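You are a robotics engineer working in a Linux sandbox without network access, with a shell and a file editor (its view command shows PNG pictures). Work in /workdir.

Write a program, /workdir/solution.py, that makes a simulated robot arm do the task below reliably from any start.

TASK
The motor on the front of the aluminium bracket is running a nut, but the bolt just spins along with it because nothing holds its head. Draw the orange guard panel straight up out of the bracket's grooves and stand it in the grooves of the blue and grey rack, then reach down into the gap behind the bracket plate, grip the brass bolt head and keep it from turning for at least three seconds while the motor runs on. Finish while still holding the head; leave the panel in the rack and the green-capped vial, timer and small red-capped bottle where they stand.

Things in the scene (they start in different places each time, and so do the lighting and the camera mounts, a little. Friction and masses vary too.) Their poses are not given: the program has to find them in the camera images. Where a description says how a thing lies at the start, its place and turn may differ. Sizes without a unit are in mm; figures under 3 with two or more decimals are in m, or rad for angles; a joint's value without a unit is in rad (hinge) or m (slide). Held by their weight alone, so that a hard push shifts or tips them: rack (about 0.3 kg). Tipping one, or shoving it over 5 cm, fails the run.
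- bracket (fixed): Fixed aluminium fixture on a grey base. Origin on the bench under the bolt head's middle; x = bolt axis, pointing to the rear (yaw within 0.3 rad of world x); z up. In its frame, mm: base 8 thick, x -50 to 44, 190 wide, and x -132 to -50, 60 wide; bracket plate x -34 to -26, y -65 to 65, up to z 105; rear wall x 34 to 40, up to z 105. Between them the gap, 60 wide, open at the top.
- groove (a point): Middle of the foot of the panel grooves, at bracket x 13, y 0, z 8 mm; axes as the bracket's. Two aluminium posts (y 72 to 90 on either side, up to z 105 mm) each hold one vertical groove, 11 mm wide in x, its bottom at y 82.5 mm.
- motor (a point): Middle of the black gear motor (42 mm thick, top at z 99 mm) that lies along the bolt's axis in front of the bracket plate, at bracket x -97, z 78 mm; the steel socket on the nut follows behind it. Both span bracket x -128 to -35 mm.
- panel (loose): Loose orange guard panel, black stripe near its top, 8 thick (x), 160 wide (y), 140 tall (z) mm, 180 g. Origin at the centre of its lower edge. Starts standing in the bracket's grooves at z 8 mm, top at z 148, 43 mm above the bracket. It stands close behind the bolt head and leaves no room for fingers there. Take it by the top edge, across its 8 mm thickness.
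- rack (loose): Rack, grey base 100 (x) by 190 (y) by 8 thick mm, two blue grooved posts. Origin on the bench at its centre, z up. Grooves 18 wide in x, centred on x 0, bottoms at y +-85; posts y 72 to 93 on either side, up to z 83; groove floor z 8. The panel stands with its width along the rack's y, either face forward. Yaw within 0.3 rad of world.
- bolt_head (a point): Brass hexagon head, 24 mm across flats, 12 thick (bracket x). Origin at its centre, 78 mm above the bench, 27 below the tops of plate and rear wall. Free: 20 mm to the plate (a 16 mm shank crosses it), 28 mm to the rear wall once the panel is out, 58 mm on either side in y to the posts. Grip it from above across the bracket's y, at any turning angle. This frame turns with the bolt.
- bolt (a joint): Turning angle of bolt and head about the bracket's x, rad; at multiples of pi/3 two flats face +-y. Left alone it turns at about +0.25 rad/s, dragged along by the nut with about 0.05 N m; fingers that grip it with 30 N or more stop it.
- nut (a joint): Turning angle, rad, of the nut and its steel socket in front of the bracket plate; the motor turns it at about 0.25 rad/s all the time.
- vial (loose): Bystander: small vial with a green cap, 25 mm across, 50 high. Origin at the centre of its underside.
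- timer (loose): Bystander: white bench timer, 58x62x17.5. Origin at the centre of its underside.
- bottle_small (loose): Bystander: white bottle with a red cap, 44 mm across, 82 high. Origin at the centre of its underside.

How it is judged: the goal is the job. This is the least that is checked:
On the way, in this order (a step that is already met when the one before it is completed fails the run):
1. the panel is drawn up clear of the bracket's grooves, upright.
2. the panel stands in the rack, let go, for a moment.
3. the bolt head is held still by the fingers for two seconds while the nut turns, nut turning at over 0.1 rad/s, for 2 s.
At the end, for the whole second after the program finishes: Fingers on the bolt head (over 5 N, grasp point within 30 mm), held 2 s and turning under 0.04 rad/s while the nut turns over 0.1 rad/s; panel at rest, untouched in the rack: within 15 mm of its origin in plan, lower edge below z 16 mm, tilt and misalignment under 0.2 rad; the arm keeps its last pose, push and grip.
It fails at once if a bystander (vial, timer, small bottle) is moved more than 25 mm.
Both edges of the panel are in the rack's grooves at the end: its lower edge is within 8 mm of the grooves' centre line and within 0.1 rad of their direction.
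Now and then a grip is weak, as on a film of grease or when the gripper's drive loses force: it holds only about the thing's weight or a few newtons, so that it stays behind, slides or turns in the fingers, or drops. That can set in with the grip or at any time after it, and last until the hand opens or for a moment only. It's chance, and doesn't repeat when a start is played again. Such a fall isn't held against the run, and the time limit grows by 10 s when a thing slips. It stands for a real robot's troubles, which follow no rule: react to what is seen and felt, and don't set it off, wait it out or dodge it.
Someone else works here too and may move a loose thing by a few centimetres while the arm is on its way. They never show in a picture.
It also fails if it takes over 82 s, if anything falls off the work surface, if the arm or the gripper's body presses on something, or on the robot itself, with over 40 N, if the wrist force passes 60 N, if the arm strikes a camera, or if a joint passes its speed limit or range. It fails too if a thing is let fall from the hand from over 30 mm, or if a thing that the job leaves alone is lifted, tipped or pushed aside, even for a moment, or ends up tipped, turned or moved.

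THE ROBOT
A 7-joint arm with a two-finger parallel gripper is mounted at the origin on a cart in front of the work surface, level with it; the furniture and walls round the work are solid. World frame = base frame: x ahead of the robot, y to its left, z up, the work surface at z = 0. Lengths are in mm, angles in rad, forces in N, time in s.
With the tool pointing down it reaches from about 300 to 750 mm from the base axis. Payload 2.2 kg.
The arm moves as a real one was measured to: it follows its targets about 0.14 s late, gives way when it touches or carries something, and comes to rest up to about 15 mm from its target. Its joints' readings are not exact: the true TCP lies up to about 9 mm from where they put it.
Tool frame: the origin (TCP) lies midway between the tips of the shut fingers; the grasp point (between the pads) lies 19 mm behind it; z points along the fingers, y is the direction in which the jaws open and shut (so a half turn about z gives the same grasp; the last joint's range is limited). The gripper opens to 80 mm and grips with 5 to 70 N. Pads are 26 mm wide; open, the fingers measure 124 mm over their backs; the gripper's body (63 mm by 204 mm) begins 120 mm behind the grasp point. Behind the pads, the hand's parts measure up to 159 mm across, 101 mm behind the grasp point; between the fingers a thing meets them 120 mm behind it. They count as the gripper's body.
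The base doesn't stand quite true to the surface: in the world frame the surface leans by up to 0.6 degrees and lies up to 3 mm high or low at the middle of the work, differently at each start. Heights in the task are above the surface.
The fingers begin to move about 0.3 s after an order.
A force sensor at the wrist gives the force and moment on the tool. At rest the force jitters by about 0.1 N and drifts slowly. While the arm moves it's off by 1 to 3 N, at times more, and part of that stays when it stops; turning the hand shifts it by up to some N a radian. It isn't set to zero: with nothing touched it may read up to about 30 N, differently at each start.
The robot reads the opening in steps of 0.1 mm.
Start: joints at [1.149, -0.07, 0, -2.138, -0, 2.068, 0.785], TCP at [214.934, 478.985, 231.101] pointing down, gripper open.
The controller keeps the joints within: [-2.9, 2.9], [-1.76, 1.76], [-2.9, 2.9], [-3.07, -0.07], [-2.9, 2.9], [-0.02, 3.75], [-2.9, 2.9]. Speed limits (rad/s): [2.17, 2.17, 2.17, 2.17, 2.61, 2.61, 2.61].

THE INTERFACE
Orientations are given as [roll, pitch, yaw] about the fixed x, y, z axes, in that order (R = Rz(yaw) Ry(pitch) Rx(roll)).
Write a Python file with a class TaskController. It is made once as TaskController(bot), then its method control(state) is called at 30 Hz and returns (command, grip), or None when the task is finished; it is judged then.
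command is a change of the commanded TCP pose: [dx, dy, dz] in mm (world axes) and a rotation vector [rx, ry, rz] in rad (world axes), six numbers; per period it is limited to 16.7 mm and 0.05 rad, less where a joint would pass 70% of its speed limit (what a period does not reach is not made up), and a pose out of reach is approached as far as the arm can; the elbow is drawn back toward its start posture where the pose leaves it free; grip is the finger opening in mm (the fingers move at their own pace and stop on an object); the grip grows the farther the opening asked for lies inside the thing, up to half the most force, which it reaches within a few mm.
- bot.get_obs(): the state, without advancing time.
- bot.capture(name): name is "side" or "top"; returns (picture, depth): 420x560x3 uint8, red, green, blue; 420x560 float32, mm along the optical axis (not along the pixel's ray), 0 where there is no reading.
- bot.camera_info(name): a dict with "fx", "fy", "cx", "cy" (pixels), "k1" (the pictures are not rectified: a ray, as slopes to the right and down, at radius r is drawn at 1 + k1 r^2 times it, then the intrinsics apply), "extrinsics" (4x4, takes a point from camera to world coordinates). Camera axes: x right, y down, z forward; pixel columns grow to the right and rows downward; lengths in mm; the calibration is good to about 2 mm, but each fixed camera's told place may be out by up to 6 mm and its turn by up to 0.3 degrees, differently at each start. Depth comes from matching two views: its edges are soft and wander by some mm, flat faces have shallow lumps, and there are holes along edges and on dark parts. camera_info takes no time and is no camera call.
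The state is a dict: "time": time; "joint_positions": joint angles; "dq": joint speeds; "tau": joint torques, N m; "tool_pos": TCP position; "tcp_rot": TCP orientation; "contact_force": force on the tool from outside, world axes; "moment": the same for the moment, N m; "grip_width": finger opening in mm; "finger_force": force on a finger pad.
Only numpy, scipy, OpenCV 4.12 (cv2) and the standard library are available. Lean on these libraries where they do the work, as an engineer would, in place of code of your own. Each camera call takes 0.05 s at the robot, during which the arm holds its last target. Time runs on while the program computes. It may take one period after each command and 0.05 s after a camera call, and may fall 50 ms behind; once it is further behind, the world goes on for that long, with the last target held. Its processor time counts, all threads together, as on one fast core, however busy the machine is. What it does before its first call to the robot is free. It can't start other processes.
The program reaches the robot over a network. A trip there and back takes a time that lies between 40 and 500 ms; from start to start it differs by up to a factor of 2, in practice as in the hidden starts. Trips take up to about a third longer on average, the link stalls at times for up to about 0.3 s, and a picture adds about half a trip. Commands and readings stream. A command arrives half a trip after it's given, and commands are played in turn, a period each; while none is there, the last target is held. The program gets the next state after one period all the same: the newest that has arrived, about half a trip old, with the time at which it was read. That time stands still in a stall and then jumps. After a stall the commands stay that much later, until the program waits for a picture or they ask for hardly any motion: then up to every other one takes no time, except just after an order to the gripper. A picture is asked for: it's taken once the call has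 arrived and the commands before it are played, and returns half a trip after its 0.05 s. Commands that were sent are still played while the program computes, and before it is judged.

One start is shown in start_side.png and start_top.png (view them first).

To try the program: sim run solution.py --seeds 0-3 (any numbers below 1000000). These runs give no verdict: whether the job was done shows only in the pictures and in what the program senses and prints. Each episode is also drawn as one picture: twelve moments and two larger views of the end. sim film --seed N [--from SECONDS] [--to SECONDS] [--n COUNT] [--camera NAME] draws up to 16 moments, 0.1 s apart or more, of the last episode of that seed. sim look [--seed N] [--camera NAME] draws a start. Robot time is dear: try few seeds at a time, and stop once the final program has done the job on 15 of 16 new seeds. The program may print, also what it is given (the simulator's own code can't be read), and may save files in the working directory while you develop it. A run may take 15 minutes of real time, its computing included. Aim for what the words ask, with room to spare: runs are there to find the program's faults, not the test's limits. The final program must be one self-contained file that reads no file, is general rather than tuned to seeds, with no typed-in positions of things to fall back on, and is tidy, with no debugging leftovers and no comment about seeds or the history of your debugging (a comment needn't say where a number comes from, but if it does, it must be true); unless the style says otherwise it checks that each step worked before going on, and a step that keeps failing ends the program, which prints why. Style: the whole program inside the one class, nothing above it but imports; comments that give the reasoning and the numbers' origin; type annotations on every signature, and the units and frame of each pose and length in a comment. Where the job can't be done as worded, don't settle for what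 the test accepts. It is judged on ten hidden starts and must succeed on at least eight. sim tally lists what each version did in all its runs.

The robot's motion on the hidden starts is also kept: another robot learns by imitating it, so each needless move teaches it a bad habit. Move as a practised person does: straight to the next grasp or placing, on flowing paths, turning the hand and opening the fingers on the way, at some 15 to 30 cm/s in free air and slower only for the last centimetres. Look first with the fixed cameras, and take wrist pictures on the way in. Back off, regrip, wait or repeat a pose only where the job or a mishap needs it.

View /workdir/start_side.png

View /workdir/start_top.png

```bash
cd /workdir; ls -la; sim --help; sim run --help; sim look --help; sim film --help; nproc; python3 -c "import matplotlib; print(1)"
```

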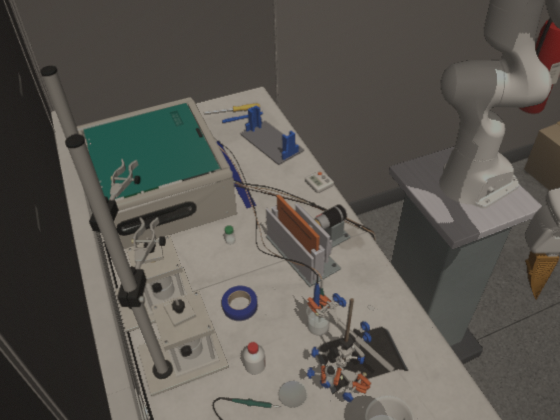

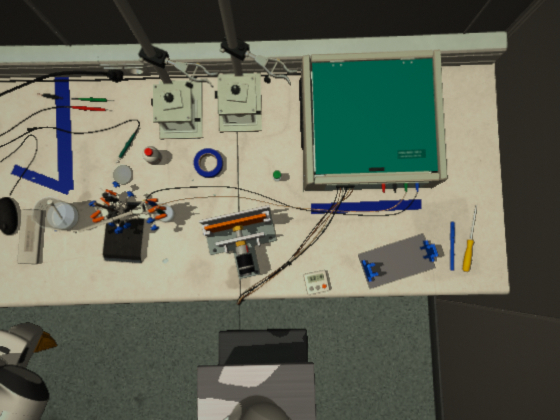

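```text
total 564
drwxr-xr-x  3 agent agent   4096 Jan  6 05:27 .
drwxr-xr-x 23 root  root    4096 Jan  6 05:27 ..
drwxr-xr-x  2 agent agent   4096 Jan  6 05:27 pics
-rw-r--r--  1 agent agent 279771 Jan  1  1970 start_side.png
-rw-r--r--  1 agent agent 281173 Jan  1  1970 start_top.png
usage: sim [-h] {run,look,film,tally} ...

positional arguments:
  {run,look,film,tally}

options:
  -h, --help            show this help message and exit
usage: sim run [-h] [--seeds SEEDS] [--film] program

positional arguments:
  program

options:
  -h, --help     show this help message and exit
  --seeds SEEDS
  --film
usage: sim look [-h] [--seed SEED] [--camera CAMERA]

options:
  -h, --help       show this help message and exit
  --seed SEED
  --camera CAMERA
usage: sim film [-h] [--seed SEED] [--from START] [--to STOP] [--n N]
                [--camera CAMERA]

options:
  -h, --help       show this help message and exit
  --seed SEED
  --from START
  --to STOP
  --n N
  --camera CAMERA
4
Traceback (most recent call last):
  File "<string>", line 1, in <module>
    import matplotlib; print(1)
    ^^^^^^^^^^^^^^^^^
ModuleNotFoundError: No module named 'matplotlib'
```

```bash
cd /workdir; mkdir -p dev data; cat > dev/cap.py <<'E'
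import numpy as np, pickle, time, os
class TaskController:
    def __init__(s, bot):
        s.bot=bot
        o=bot.get_obs(); print(o)
        d={'obs':o}
        for n in ('top','side'):
            d[n]=[bot.capture(n) for _ in range(2)]
            d[n+'_info']=bot.camera_info(n)
            print(d[n+'_info'], bot.get_obs()['time'])
        k=len(os.listdir('/workdir/data'))
        pickle.dump(d,open('/workdir/data/cap_%d.pkl'%time.time_ns(),'wb'))
    def control(s,state):
        return None
E
sim run dev/cap.py --seeds 0-5; ls -la data pics; sim tally
```

```text
seed 0: ran (2.14 s)
  peaks (forces smoothed over 0.04 s; joint_speed as a share of its limit): {'wrist_N': 0.02, 'joint_speed': 0.0}
  printed:
    {'time': 0.0, 'joint_positions': array([ 1.14899515e+00, -6.92857673e-02, -7.75806983e-04, -2.13746319e+00,
           -2.70807520e-07,  2.06789736e+00,  7.85009112e-01]), 'dq': array([-0.00263816, -0.00122483, -0.00225061, -0.00024872,  0.0011845 ,
            0.00397528,  0.0003114 ]), 'tau': array([ 3.39987809e-04, -2.80231008e+01,  1.88190059e-02,  2.26243786e+01,
            5.56187518e-01,  2.38626708e+00, -6.68469001e-03]), 'tool_pos': array([215.37411451, 478.97915687, 230.91634877]), 'tcp_rot': array([-3.14153918e+00,  2.80089987e-04,  1.14821224e+00]), 'contact_force': array([ 2.39881001,  4.38995612, -7.33910677]), 'moment': array([ 0.10300665, -0.13993641, -0.05182988]), 'finger_force': 0.0, 'grip_width': 80.497}
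    {'fx': 566.896381844034, 'fy': 566.896381844034, 'cx': 270.32235375147354, 'cy': 213.72897062840218, 'k1': 0.0803344052640931, 'extrinsics': array([[ 2.65981666e-03, -9.94116676e-01,  1.08281852e-01,
             3.99314889e+02],
           [-9.99988847e-01, -2.22156670e-03,  4.16773902e-03,
            -4.32123428e+01],
           [-3.90266350e-03, -1.08291729e-01, -9.94111498e-01,
             1.58706454e+03],
           [ 0.00000000e+00,  0.00000000e+00,  0.00000000e+00,
             1.00000000e+00]])} 0.375
    {'fx': 532.7887155462407, 'fy': 532.7887155462407, 'cx': 281.0567405272642, 'cy': 212.75044446614132, 'k1': -0.08568659527094902, 'extrinsics': array([[-9.39257693e-01,  2.50369157e-01, -2.34755770e-01,
             8.54280292e+02],
           [ 3.43168170e-01,  6.74063979e-01, -6.54120294e-01,
             7.99319443e+02],
           [-5.53113785e-03, -6.94948226e-01, -7.19038503e-01,
             1.03091299e+03],
           [ 0.00000000e+00,  0.00000000e+00,  0.00000000e+00,
             1.00000000e+00]])} 0.7917
seed 1: ran (2.23 s)
  peaks (forces smoothed over 0.04 s; joint_speed as a share of its limit): {'wrist_N': 0.02, 'joint_speed': 0.0}
  printed:
    {'time': 0.0, 'joint_positions': array([ 1.14900093e+00, -6.92824037e-02, -7.78027064e-04, -2.13746930e+00,
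            1.56290519e-06,  2.06791530e+00,  7.84997437e-01]), 'dq': array([-0.00224119,  0.00047675,  0.00281424,  0.00228777,  0.0016889 ,
            0.00204063,  0.00113597]), 'tau': array([-1.43746876e-01, -2.77535683e+01, -1.20627453e-01,  2.27246457e+01,
            5.85144024e-01,  2.41877309e+00, -7.02734078e-03]), 'tool_pos': array([215.37309847, 478.98254588, 230.91331985]), 'tcp_rot': array([-3.14153742e+00,  2.71625614e-04,  1.14822661e+00]), 'contact_force': array([ 0.59280285, -4.3423272 , -1.8967308 ]), 'moment': array([-0.04353695,  0.00967252, -0.05216706]), 'finger_force': 0.0, 'grip_width': 80.497}
    {'fx': 566.896381844034, 'fy': 566.896381844034, 'cx': 270.32235375147354, 'cy': 213.72897062840218, 'k1': 0.0803344052640931, 'extrinsics': array([[-1.92174494e-02, -9.96694490e-01,  7.89353051e-02,
             4.11902041e+02],
           [-9.99806177e-01,  1.88195104e-02, -5.78223320e-03,
            -4.42041260e+01],
           [ 4.27759618e-03, -7.90311254e-02, -9.96862971e-01,
             1.58089526e+03],
           [ 0.00000000e+00,  0.00000000e+00,  0.00000000e+00,
             1.00000000e+00]])} 0.4083
    {'fx': 532.7887155462407, 'fy': 532.7887155462407, 'cx': 281.0567405272642, 'cy': 212.75044446614132, 'k1': -0.08568659527094902, 'extrinsics': array([[-9.34680139e-01,  2.54391557e-01, -2.48310235e-01,
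             8.80342759e+02],
           [ 3.55485338e-01,  6.72377757e-01, -6.49259830e-01,
             8.10609334e+02],
           [ 1.79205994e-03, -6.95120916e-01, -7.18890604e-01,
             1.04345757e+03],
           [ 0.00000000e+00,  0.00000000e+00,  0.00000000e+00,
             1.00000000e+00]])} 0.8667
seed 2: ran (2.12 s)
  peaks (forces smoothed over 0.04 s; joint_speed as a share of its limit): {'wrist_N': 0.02, 'joint_speed': 0.0}
  printed:
    {'time': 0.0, 'joint_positions': array([ 1.14900916e+00, -6.92796097e-02, -7.82436141e-04, -2.13746381e+00,
           -5.07276695e-06,  2.06791888e+00,  7.85001511e-01]), 'dq': array([ 0.00162781,  0.00075825,  0.00133503, -0.00245568,  0.00077689,
            0.00064124,  0.00040996]), 'tau': array([ 3.62704744e-02, -2.80743309e+01,  2.34766528e-02,  2.26096905e+01,
            5.65449403e-01,  2.38388121e+00, -4.25997646e-02]), 'tool_pos': array([215.37393772, 478.98563019, 230.91471965]), 'tcp_rot': array([-3.14154295e+00,  2.65344667e-04,  1.14822953e+00]), 'contact_force': array([-0.18132468, -1.52540625, -6.34007256]), 'moment': array([ 0.06094659,  0.08782922, -0.02419588]), 'finger_force': 0.0, 'grip_width': 80.497}
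    {'fx': 566.896381844034, 'fy': 566.896381844034, 'cx': 270.32235375147354, 'cy': 213.72897062840218, 'k1': 0.0803344052640931, 'extrinsics': array([[-2.92950223e-02, -9.93753529e-01,  1.07683447e-01,
             3.82257887e+02],
           [-9.99488709e-01,  3.05028553e-02,  9.58620920e-03,
            -6.37527193e+01],
           [-1.28109818e-02, -1.07347562e-01, -9.94139014e-01,
             1.60773810e+03],
           [ 0.00000000e+00,  0.00000000e+00,  0.00000000e+00,
             1.00000000e+00]])} 0.3583
    {'fx': 532.7887155462407, 'fy': 532.7887155462407, 'cx': 281.0567405272642, 'cy': 212.75044446614132, 'k1': -0.08568659527094902, 'extrinsics': array([[-9.33556215e-01,  2.72938721e-01, -2.32330040e-01,
             8.74925395e+02],
           [ 3.58108104e-01,  6.82737915e-01, -6.36888942e-01,
             7.97734963e+02],
           [-1.52111265e-02, -6.77770901e-01, -7.35115792e-01,
             1.04771378e+03],
           [ 0.00000000e+00,  0.00000000e+00,  0.00000000e+00,
             1.00000000e+00]])} 0.7667
seed 3: ran (2.25 s)
  peaks (forces smoothed over 0.04 s; joint_speed as a share of its limit): {'wrist_N': 0.02, 'joint_speed': 0.0}
  printed:
    {'time': 0.0, 'joint_positions': array([ 1.14900344e+00, -6.92806926e-02, -8.10707818e-04, -2.13746516e+00,
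            9.56987027e-06,  2.06791098e+00,  7.85003394e-01]), 'dq': array([ 0.00020219,  0.00135356, -0.00059809, -0.00119896,  0.00010306,
           -0.00176611, -0.00025326]), 'tau': array([ 3.27466129e-01, -2.80485401e+01,  3.13579972e-01,  2.25817962e+01,
            5.70775295e-01,  2.40377308e+00, -1.37780979e-03]), 'tool_pos': array([215.38570071, 478.97713427, 230.91396863]), 'tcp_rot': array([-3.14152812e+00,  2.73504357e-04,  1.14818674e+00]), 'contact_force': array([2.11989346, 0.09962092, 0.40920202]), 'moment': array([ 0.00174478, -0.03231895, -0.0183089 ]), 'finger_force': 0.0, 'grip_width': 80.497}
    {'fx': 566.896381844034, 'fy': 566.896381844034, 'cx': 270.32235375147354, 'cy': 213.72897062840218, 'k1': 0.0803344052640931, 'extrinsics': array([[-1.24257925e-02, -9.94546068e-01,  1.03555384e-01,
             3.84437066e+02],
           [-9.99905267e-01,  1.29719898e-02,  4.60261942e-03,
            -5.76319582e+01],
           [-5.92083644e-03, -1.03488383e-01, -9.94613039e-01,
             1.59962144e+03],
           [ 0.00000000e+00,  0.00000000e+00,  0.00000000e+00,
             1.00000000e+00]])} 0.4167
    {'fx': 532.7887155462407, 'fy': 532.7887155462407, 'cx': 281.0567405272642, 'cy': 212.75044446614132, 'k1': -0.08568659527094902, 'extrinsics': array([[-9.49259721e-01,  2.27159177e-01, -2.17496416e-01,
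             8.43394099e+02],
           [ 3.14395856e-01,  7.02647214e-01, -6.38311945e-01,
             7.99533343e+02],
           [ 7.82483457e-03, -6.74303790e-01, -7.38412602e-01,
             1.04155267e+03],
           [ 0.00000000e+00,  0.00000000e+00,  0.00000000e+00,
             1.00000000e+00]])} 0.8833
seed 4: ran (2.03 s)
  peaks (forces smoothed over 0.04 s; joint_speed as a share of its limit): {'wrist_N': 0.02, 'joint_speed': 0.0}
  printed:
    {'time': 0.0, 'joint_positions': array([ 1.14900255e+00, -6.92819900e-02, -7.78555392e-04, -2.13746016e+00,
            2.84672369e-06,  2.06791170e+00,  7.84990472e-01]), 'dq': array([-7.53243296e-04, -1.53858657e-03, -1.39916165e-03,  1.82707352e-04,
            9.50989143e-04, -3.33631832e-04, -8.54352040e-05]), 'tau': array([ -0.061144  , -27.80768514,  -0.08489868,  22.69229748,
             0.55059649,   2.4522252 ,  -0.05063822]), 'tool_pos': array([215.37341021, 478.98536674, 230.9170341 ]), 'tcp_rot': array([-3.14153625e+00,  2.66497129e-04,  1.14823405e+00]), 'contact_force': array([-5.39858178, -0.54990402, -1.57644184]), 'moment': array([ 0.01018569,  0.16097125, -0.05343082]), 'finger_force': 0.0, 'grip_width': 80.497}
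    {'fx': 566.896381844034, 'fy': 566.896381844034, 'cx': 270.32235375147354, 'cy': 213.72897062840218, 'k1': 0.0803344052640931, 'extrinsics': array([[-3.27901200e-02, -9.94029635e-01,  1.04066768e-01,
             4.10274261e+02],
           [-9.99444181e-01,  3.19850339e-02, -9.39611193e-03,
            -4.40794217e+01],
           [ 6.01143461e-03, -1.04317025e-01, -9.94525928e-01,
             1.58024282e+03],
           [ 0.00000000e+00,  0.00000000e+00,  0.00000000e+00,
             1.00000000e+00]])} 0.325
    {'fx': 532.7887155462407, 'fy': 532.7887155462407, 'cx': 281.0567405272642, 'cy': 212.75044446614132, 'k1': -0.08568659527094902, 'extrinsics': array([[-9.54003038e-01,  1.96697955e-01, -2.26247914e-01,
             8.66858666e+02],
           [ 2.98677779e-01,  6.88736233e-01, -6.60631505e-01,
             8.13155120e+02],
           [ 2.58802702e-02, -6.97819687e-01, -7.15805767e-01,
             1.04693882e+03],
           [ 0.00000000e+00,  0.00000000e+00,  0.00000000e+00,
             1.00000000e+00]])} 0.6917
seed 5: ran (2.07 s)
  peaks (forces smoothed over 0.04 s; joint_speed as a share of its limit): {'wrist_N': 0.03, 'joint_speed': 0.0}
  printed:
    {'time': 0.0, 'joint_positions': array([ 1.14900355e+00, -6.92855536e-02, -7.81963147e-04, -2.13747359e+00,
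            3.96331352e-06,  2.06790340e+00,  7.84988537e-01]), 'dq': array([-1.29442160e-03, -2.45244049e-03,  6.07731185e-04,  1.28345137e-05,
            9.02676759e-04, -3.00152861e-03, -1.47688843e-03]), 'tau': array([-6.34622243e-03, -2.81282859e+01, -1.33521353e-02,  2.25588584e+01,
            5.41665917e-01,  2.37405224e+00,  7.04383774e-03]), 'tool_pos': array([215.37105538, 478.9777537 , 230.91193528]), 'tcp_rot': array([-3.14153503e+00,  2.84661799e-04,  1.14823305e+00]), 'contact_force': array([ 0.91281573, -5.13008305, -1.03626319]), 'moment': array([-0.30522478, -0.09563913,  0.21838479]), 'finger_force': 0.0, 'grip_width': 80.497}
    {'fx': 566.896381844034, 'fy': 566.896381844034, 'cx': 270.32235375147354, 'cy': 213.72897062840218, 'k1': 0.0803344052640931, 'extrinsics': array([[-1.98044523e-02, -9.93168122e-01,  1.14999415e-01,
             3.75724713e+02],
           [-9.99777132e-01,  2.05137238e-02,  4.98731325e-03,
            -6.04790363e+01],
           [-7.31230677e-03, -1.14875014e-01, -9.93353040e-01,
             1.60556583e+03],
           [ 0.00000000e+00,  0.00000000e+00,  0.00000000e+00,
             1.00000000e+00]])} 0.3417
    {'fx': 532.7887155462407, 'fy': 532.7887155462407, 'cx': 281.0567405272642, 'cy': 212.75044446614132, 'k1': -0.08568659527094902, 'extrinsics': array([[-9.22387378e-01,  2.90539131e-01, -2.54535929e-01,
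             8.82832199e+02],
           [ 3.86119528e-01,  6.75378174e-01, -6.28312050e-01,
             7.90942208e+02],
           [-1.06412258e-02, -6.77828396e-01, -7.35143135e-01,
             1.03896624e+03],
           [ 0.00000000e+00,  0.00000000e+00,  0.00000000e+00,
             1.00000000e+00]])} 0.725
6 run
data:
total 38624
drwxr-xr-x 2 agent agent    4096 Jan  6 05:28 .
drwxr-xr-x 5 agent agent    4096 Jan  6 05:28 ..
-rw-r--r-- 1 agent agent 6587309 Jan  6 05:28 cap_1799213327951864112.pkl
-rw-r--r-- 1 agent agent 6587309 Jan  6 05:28 cap_1799213328015314186.pkl
-rw-r--r-- 1 agent agent 6587309 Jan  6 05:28 cap_1799213328023465659.pkl
-rw-r--r-- 1 agent agent 6587309 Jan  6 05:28 cap_1799213329497051904.pkl
-rw-r--r-- 1 agent agent 6587309 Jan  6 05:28 cap_1799213332862765030.pkl
-rw-r--r-- 1 agent agent 6587309 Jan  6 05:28 cap_1799213332901699898.pkl

pics:
total 8
drwxr-xr-x 2 agent agent 4096 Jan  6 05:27 .
drwxr-xr-x 5 agent agent 4096 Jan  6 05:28 ..
version 1, dev/cap.py: 6 runs, on seeds 0-5; peak wrist force 0 N, highest fall 0 mm, largest shift of a thing to be left alone 0 mm
The program as it stands hasn't run.
```

```bash
cd /workdir; cat > dev/view.py <<'E'
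import numpy as np, pickle, glob, cv2
fs=sorted(glob.glob('data/cap_*.pkl'))
def proj(info,P):
    T=np.linalg.inv(info['extrinsics']); p=P@T[:3,:3].T+T[:3,3]; s=p[:,:2]/p[:,2:]; s=s*(1+info['k1']*(s**2).sum(1,keepdims=True))
    return s*[info['fx'],info['fy']]+[info['cx'],info['cy']]
ims=[];ims2=[]
for f in fs:
    d=pickle.load(open(f,'rb'))
    ims.append(d['top'][0][0]); ims2.append(d['side'][0][0])
cv2.imwrite('dev/t.png',np.vstack([np.hstack(ims[:3]),np.hstack(ims[3:6])])[:,:,::-1])
cv2.imwrite('dev/s.png',np.vstack([np.hstack(ims2[:3]),np.hstack(ims2[3:6])])[:,:,::-1])
E
python3 dev/view.py
```

View /workdir/dev/t.png

View /workdir/dev/s.png

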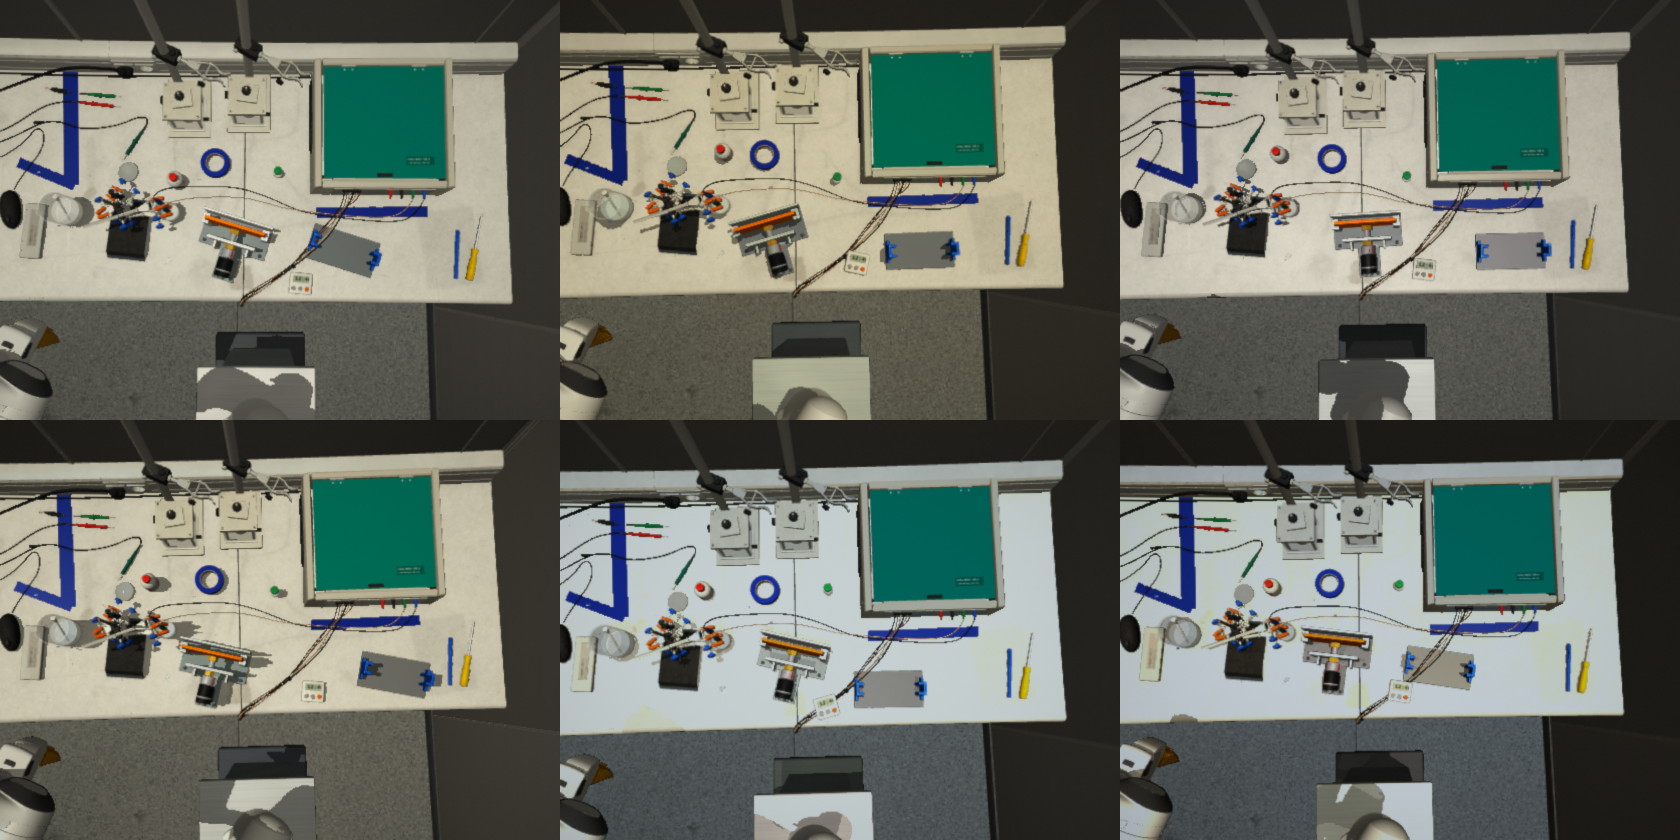

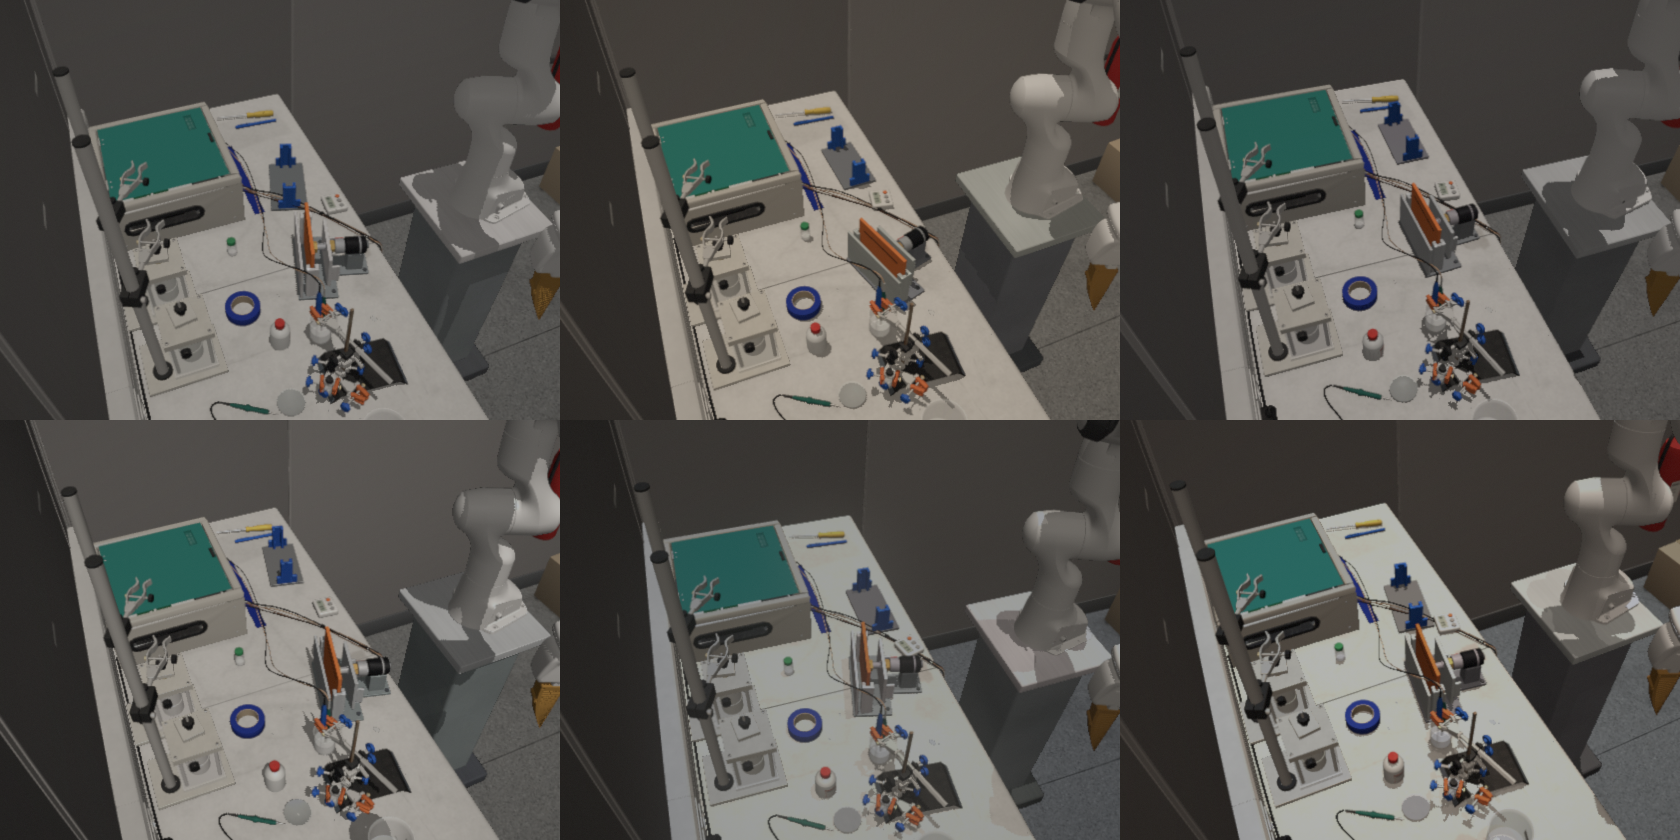

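```bash
cd /workdir; cat > dev/common.py <<'E'
import numpy as np, pickle, glob, cv2
def proj(info,P):
    P=np.atleast_2d(P)
    T=np.linalg.inv(info['extrinsics']); p=P@T[:3,:3].T+T[:3,3]; s=p[:,:2]/p[:,2:]; s=s*(1+info['k1']*(s**2).sum(1,keepdims=True))
    return s*[info['fx'],info['fy']]+[info['cx'],info['cy']]
def cloud(info,D):
    v,u=np.mgrid[:420,:560]; d=np.stack([(u-info['cx'])/info['fx'],(v-info['cy'])/info['fy']],-1); s=d.copy()
    for _ in range(8): s=d/(1+info['k1']*(s**2).sum(-1,keepdims=True))
    p=np.concatenate([s,np.ones((420,560,1))],-1)*D[...,None]
    T=info['extrinsics']; return p@T[:3,:3].T+T[:3,3]
E
cat > dev/view2.py <<'E'
from common import *
fs=sorted(glob.glob('data/cap_*.pkl'))
rows=[]
for f in fs[:3]:
    d=pickle.load(open(f,'rb'))
    im,D=d['top'][0]; P=cloud(d['top_info'],D)
    h=cv2.applyColorMap(np.clip((P[...,2]+20)*1.4,0,255).astype(np.uint8),cv2.COLORMAP_TURBO); h[D==0]=0
    a=np.hstack([im[190:300,185:440,::-1],h[190:300,185:440]])
    rows.append(cv2.resize(a,None,fx=4,fy=4,interpolation=cv2.INTER_NEAREST))
    D2=d['top'][1][1]; m=(D>0)&(D2>0); print(np.std((D-D2)[m&(abs(P[...,2])<10)]), np.median(P[...,2][200:290,440:460]),np.std(P[...,2][255:290,170:200]))
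cv2.imwrite('dev/t.png',np.vstack(rows))
rows=[]
for f in fs[:3]:
    d=pickle.load(open(f,'rb'))
    im,D=d['side'][0]; P=cloud(d['side_info'],D)
    h=cv2.applyColorMap(np.clip((P[...,2]+20)*1.4,0,255).astype(np.uint8),cv2.COLORMAP_TURBO); h[D==0]=0
    a=np.vstack([im[100:310,240:390,::-1],h[100:310,240:390]])
    rows.append(cv2.resize(a,None,fx=4,fy=4,interpolation=cv2.INTER_NEAREST))
cv2.imwrite('dev/s.png',np.hstack(rows))
E
python3 dev/view2.py
```

View /workdir/dev/t.png

View /workdir/dev/s.png

```text
5.4616623 1.9370027515303718 69.10905124888339
5.5258265 -0.5661166287133028 108.89139473726857
5.770671 2.6344199896050213 85.36938799809752
```

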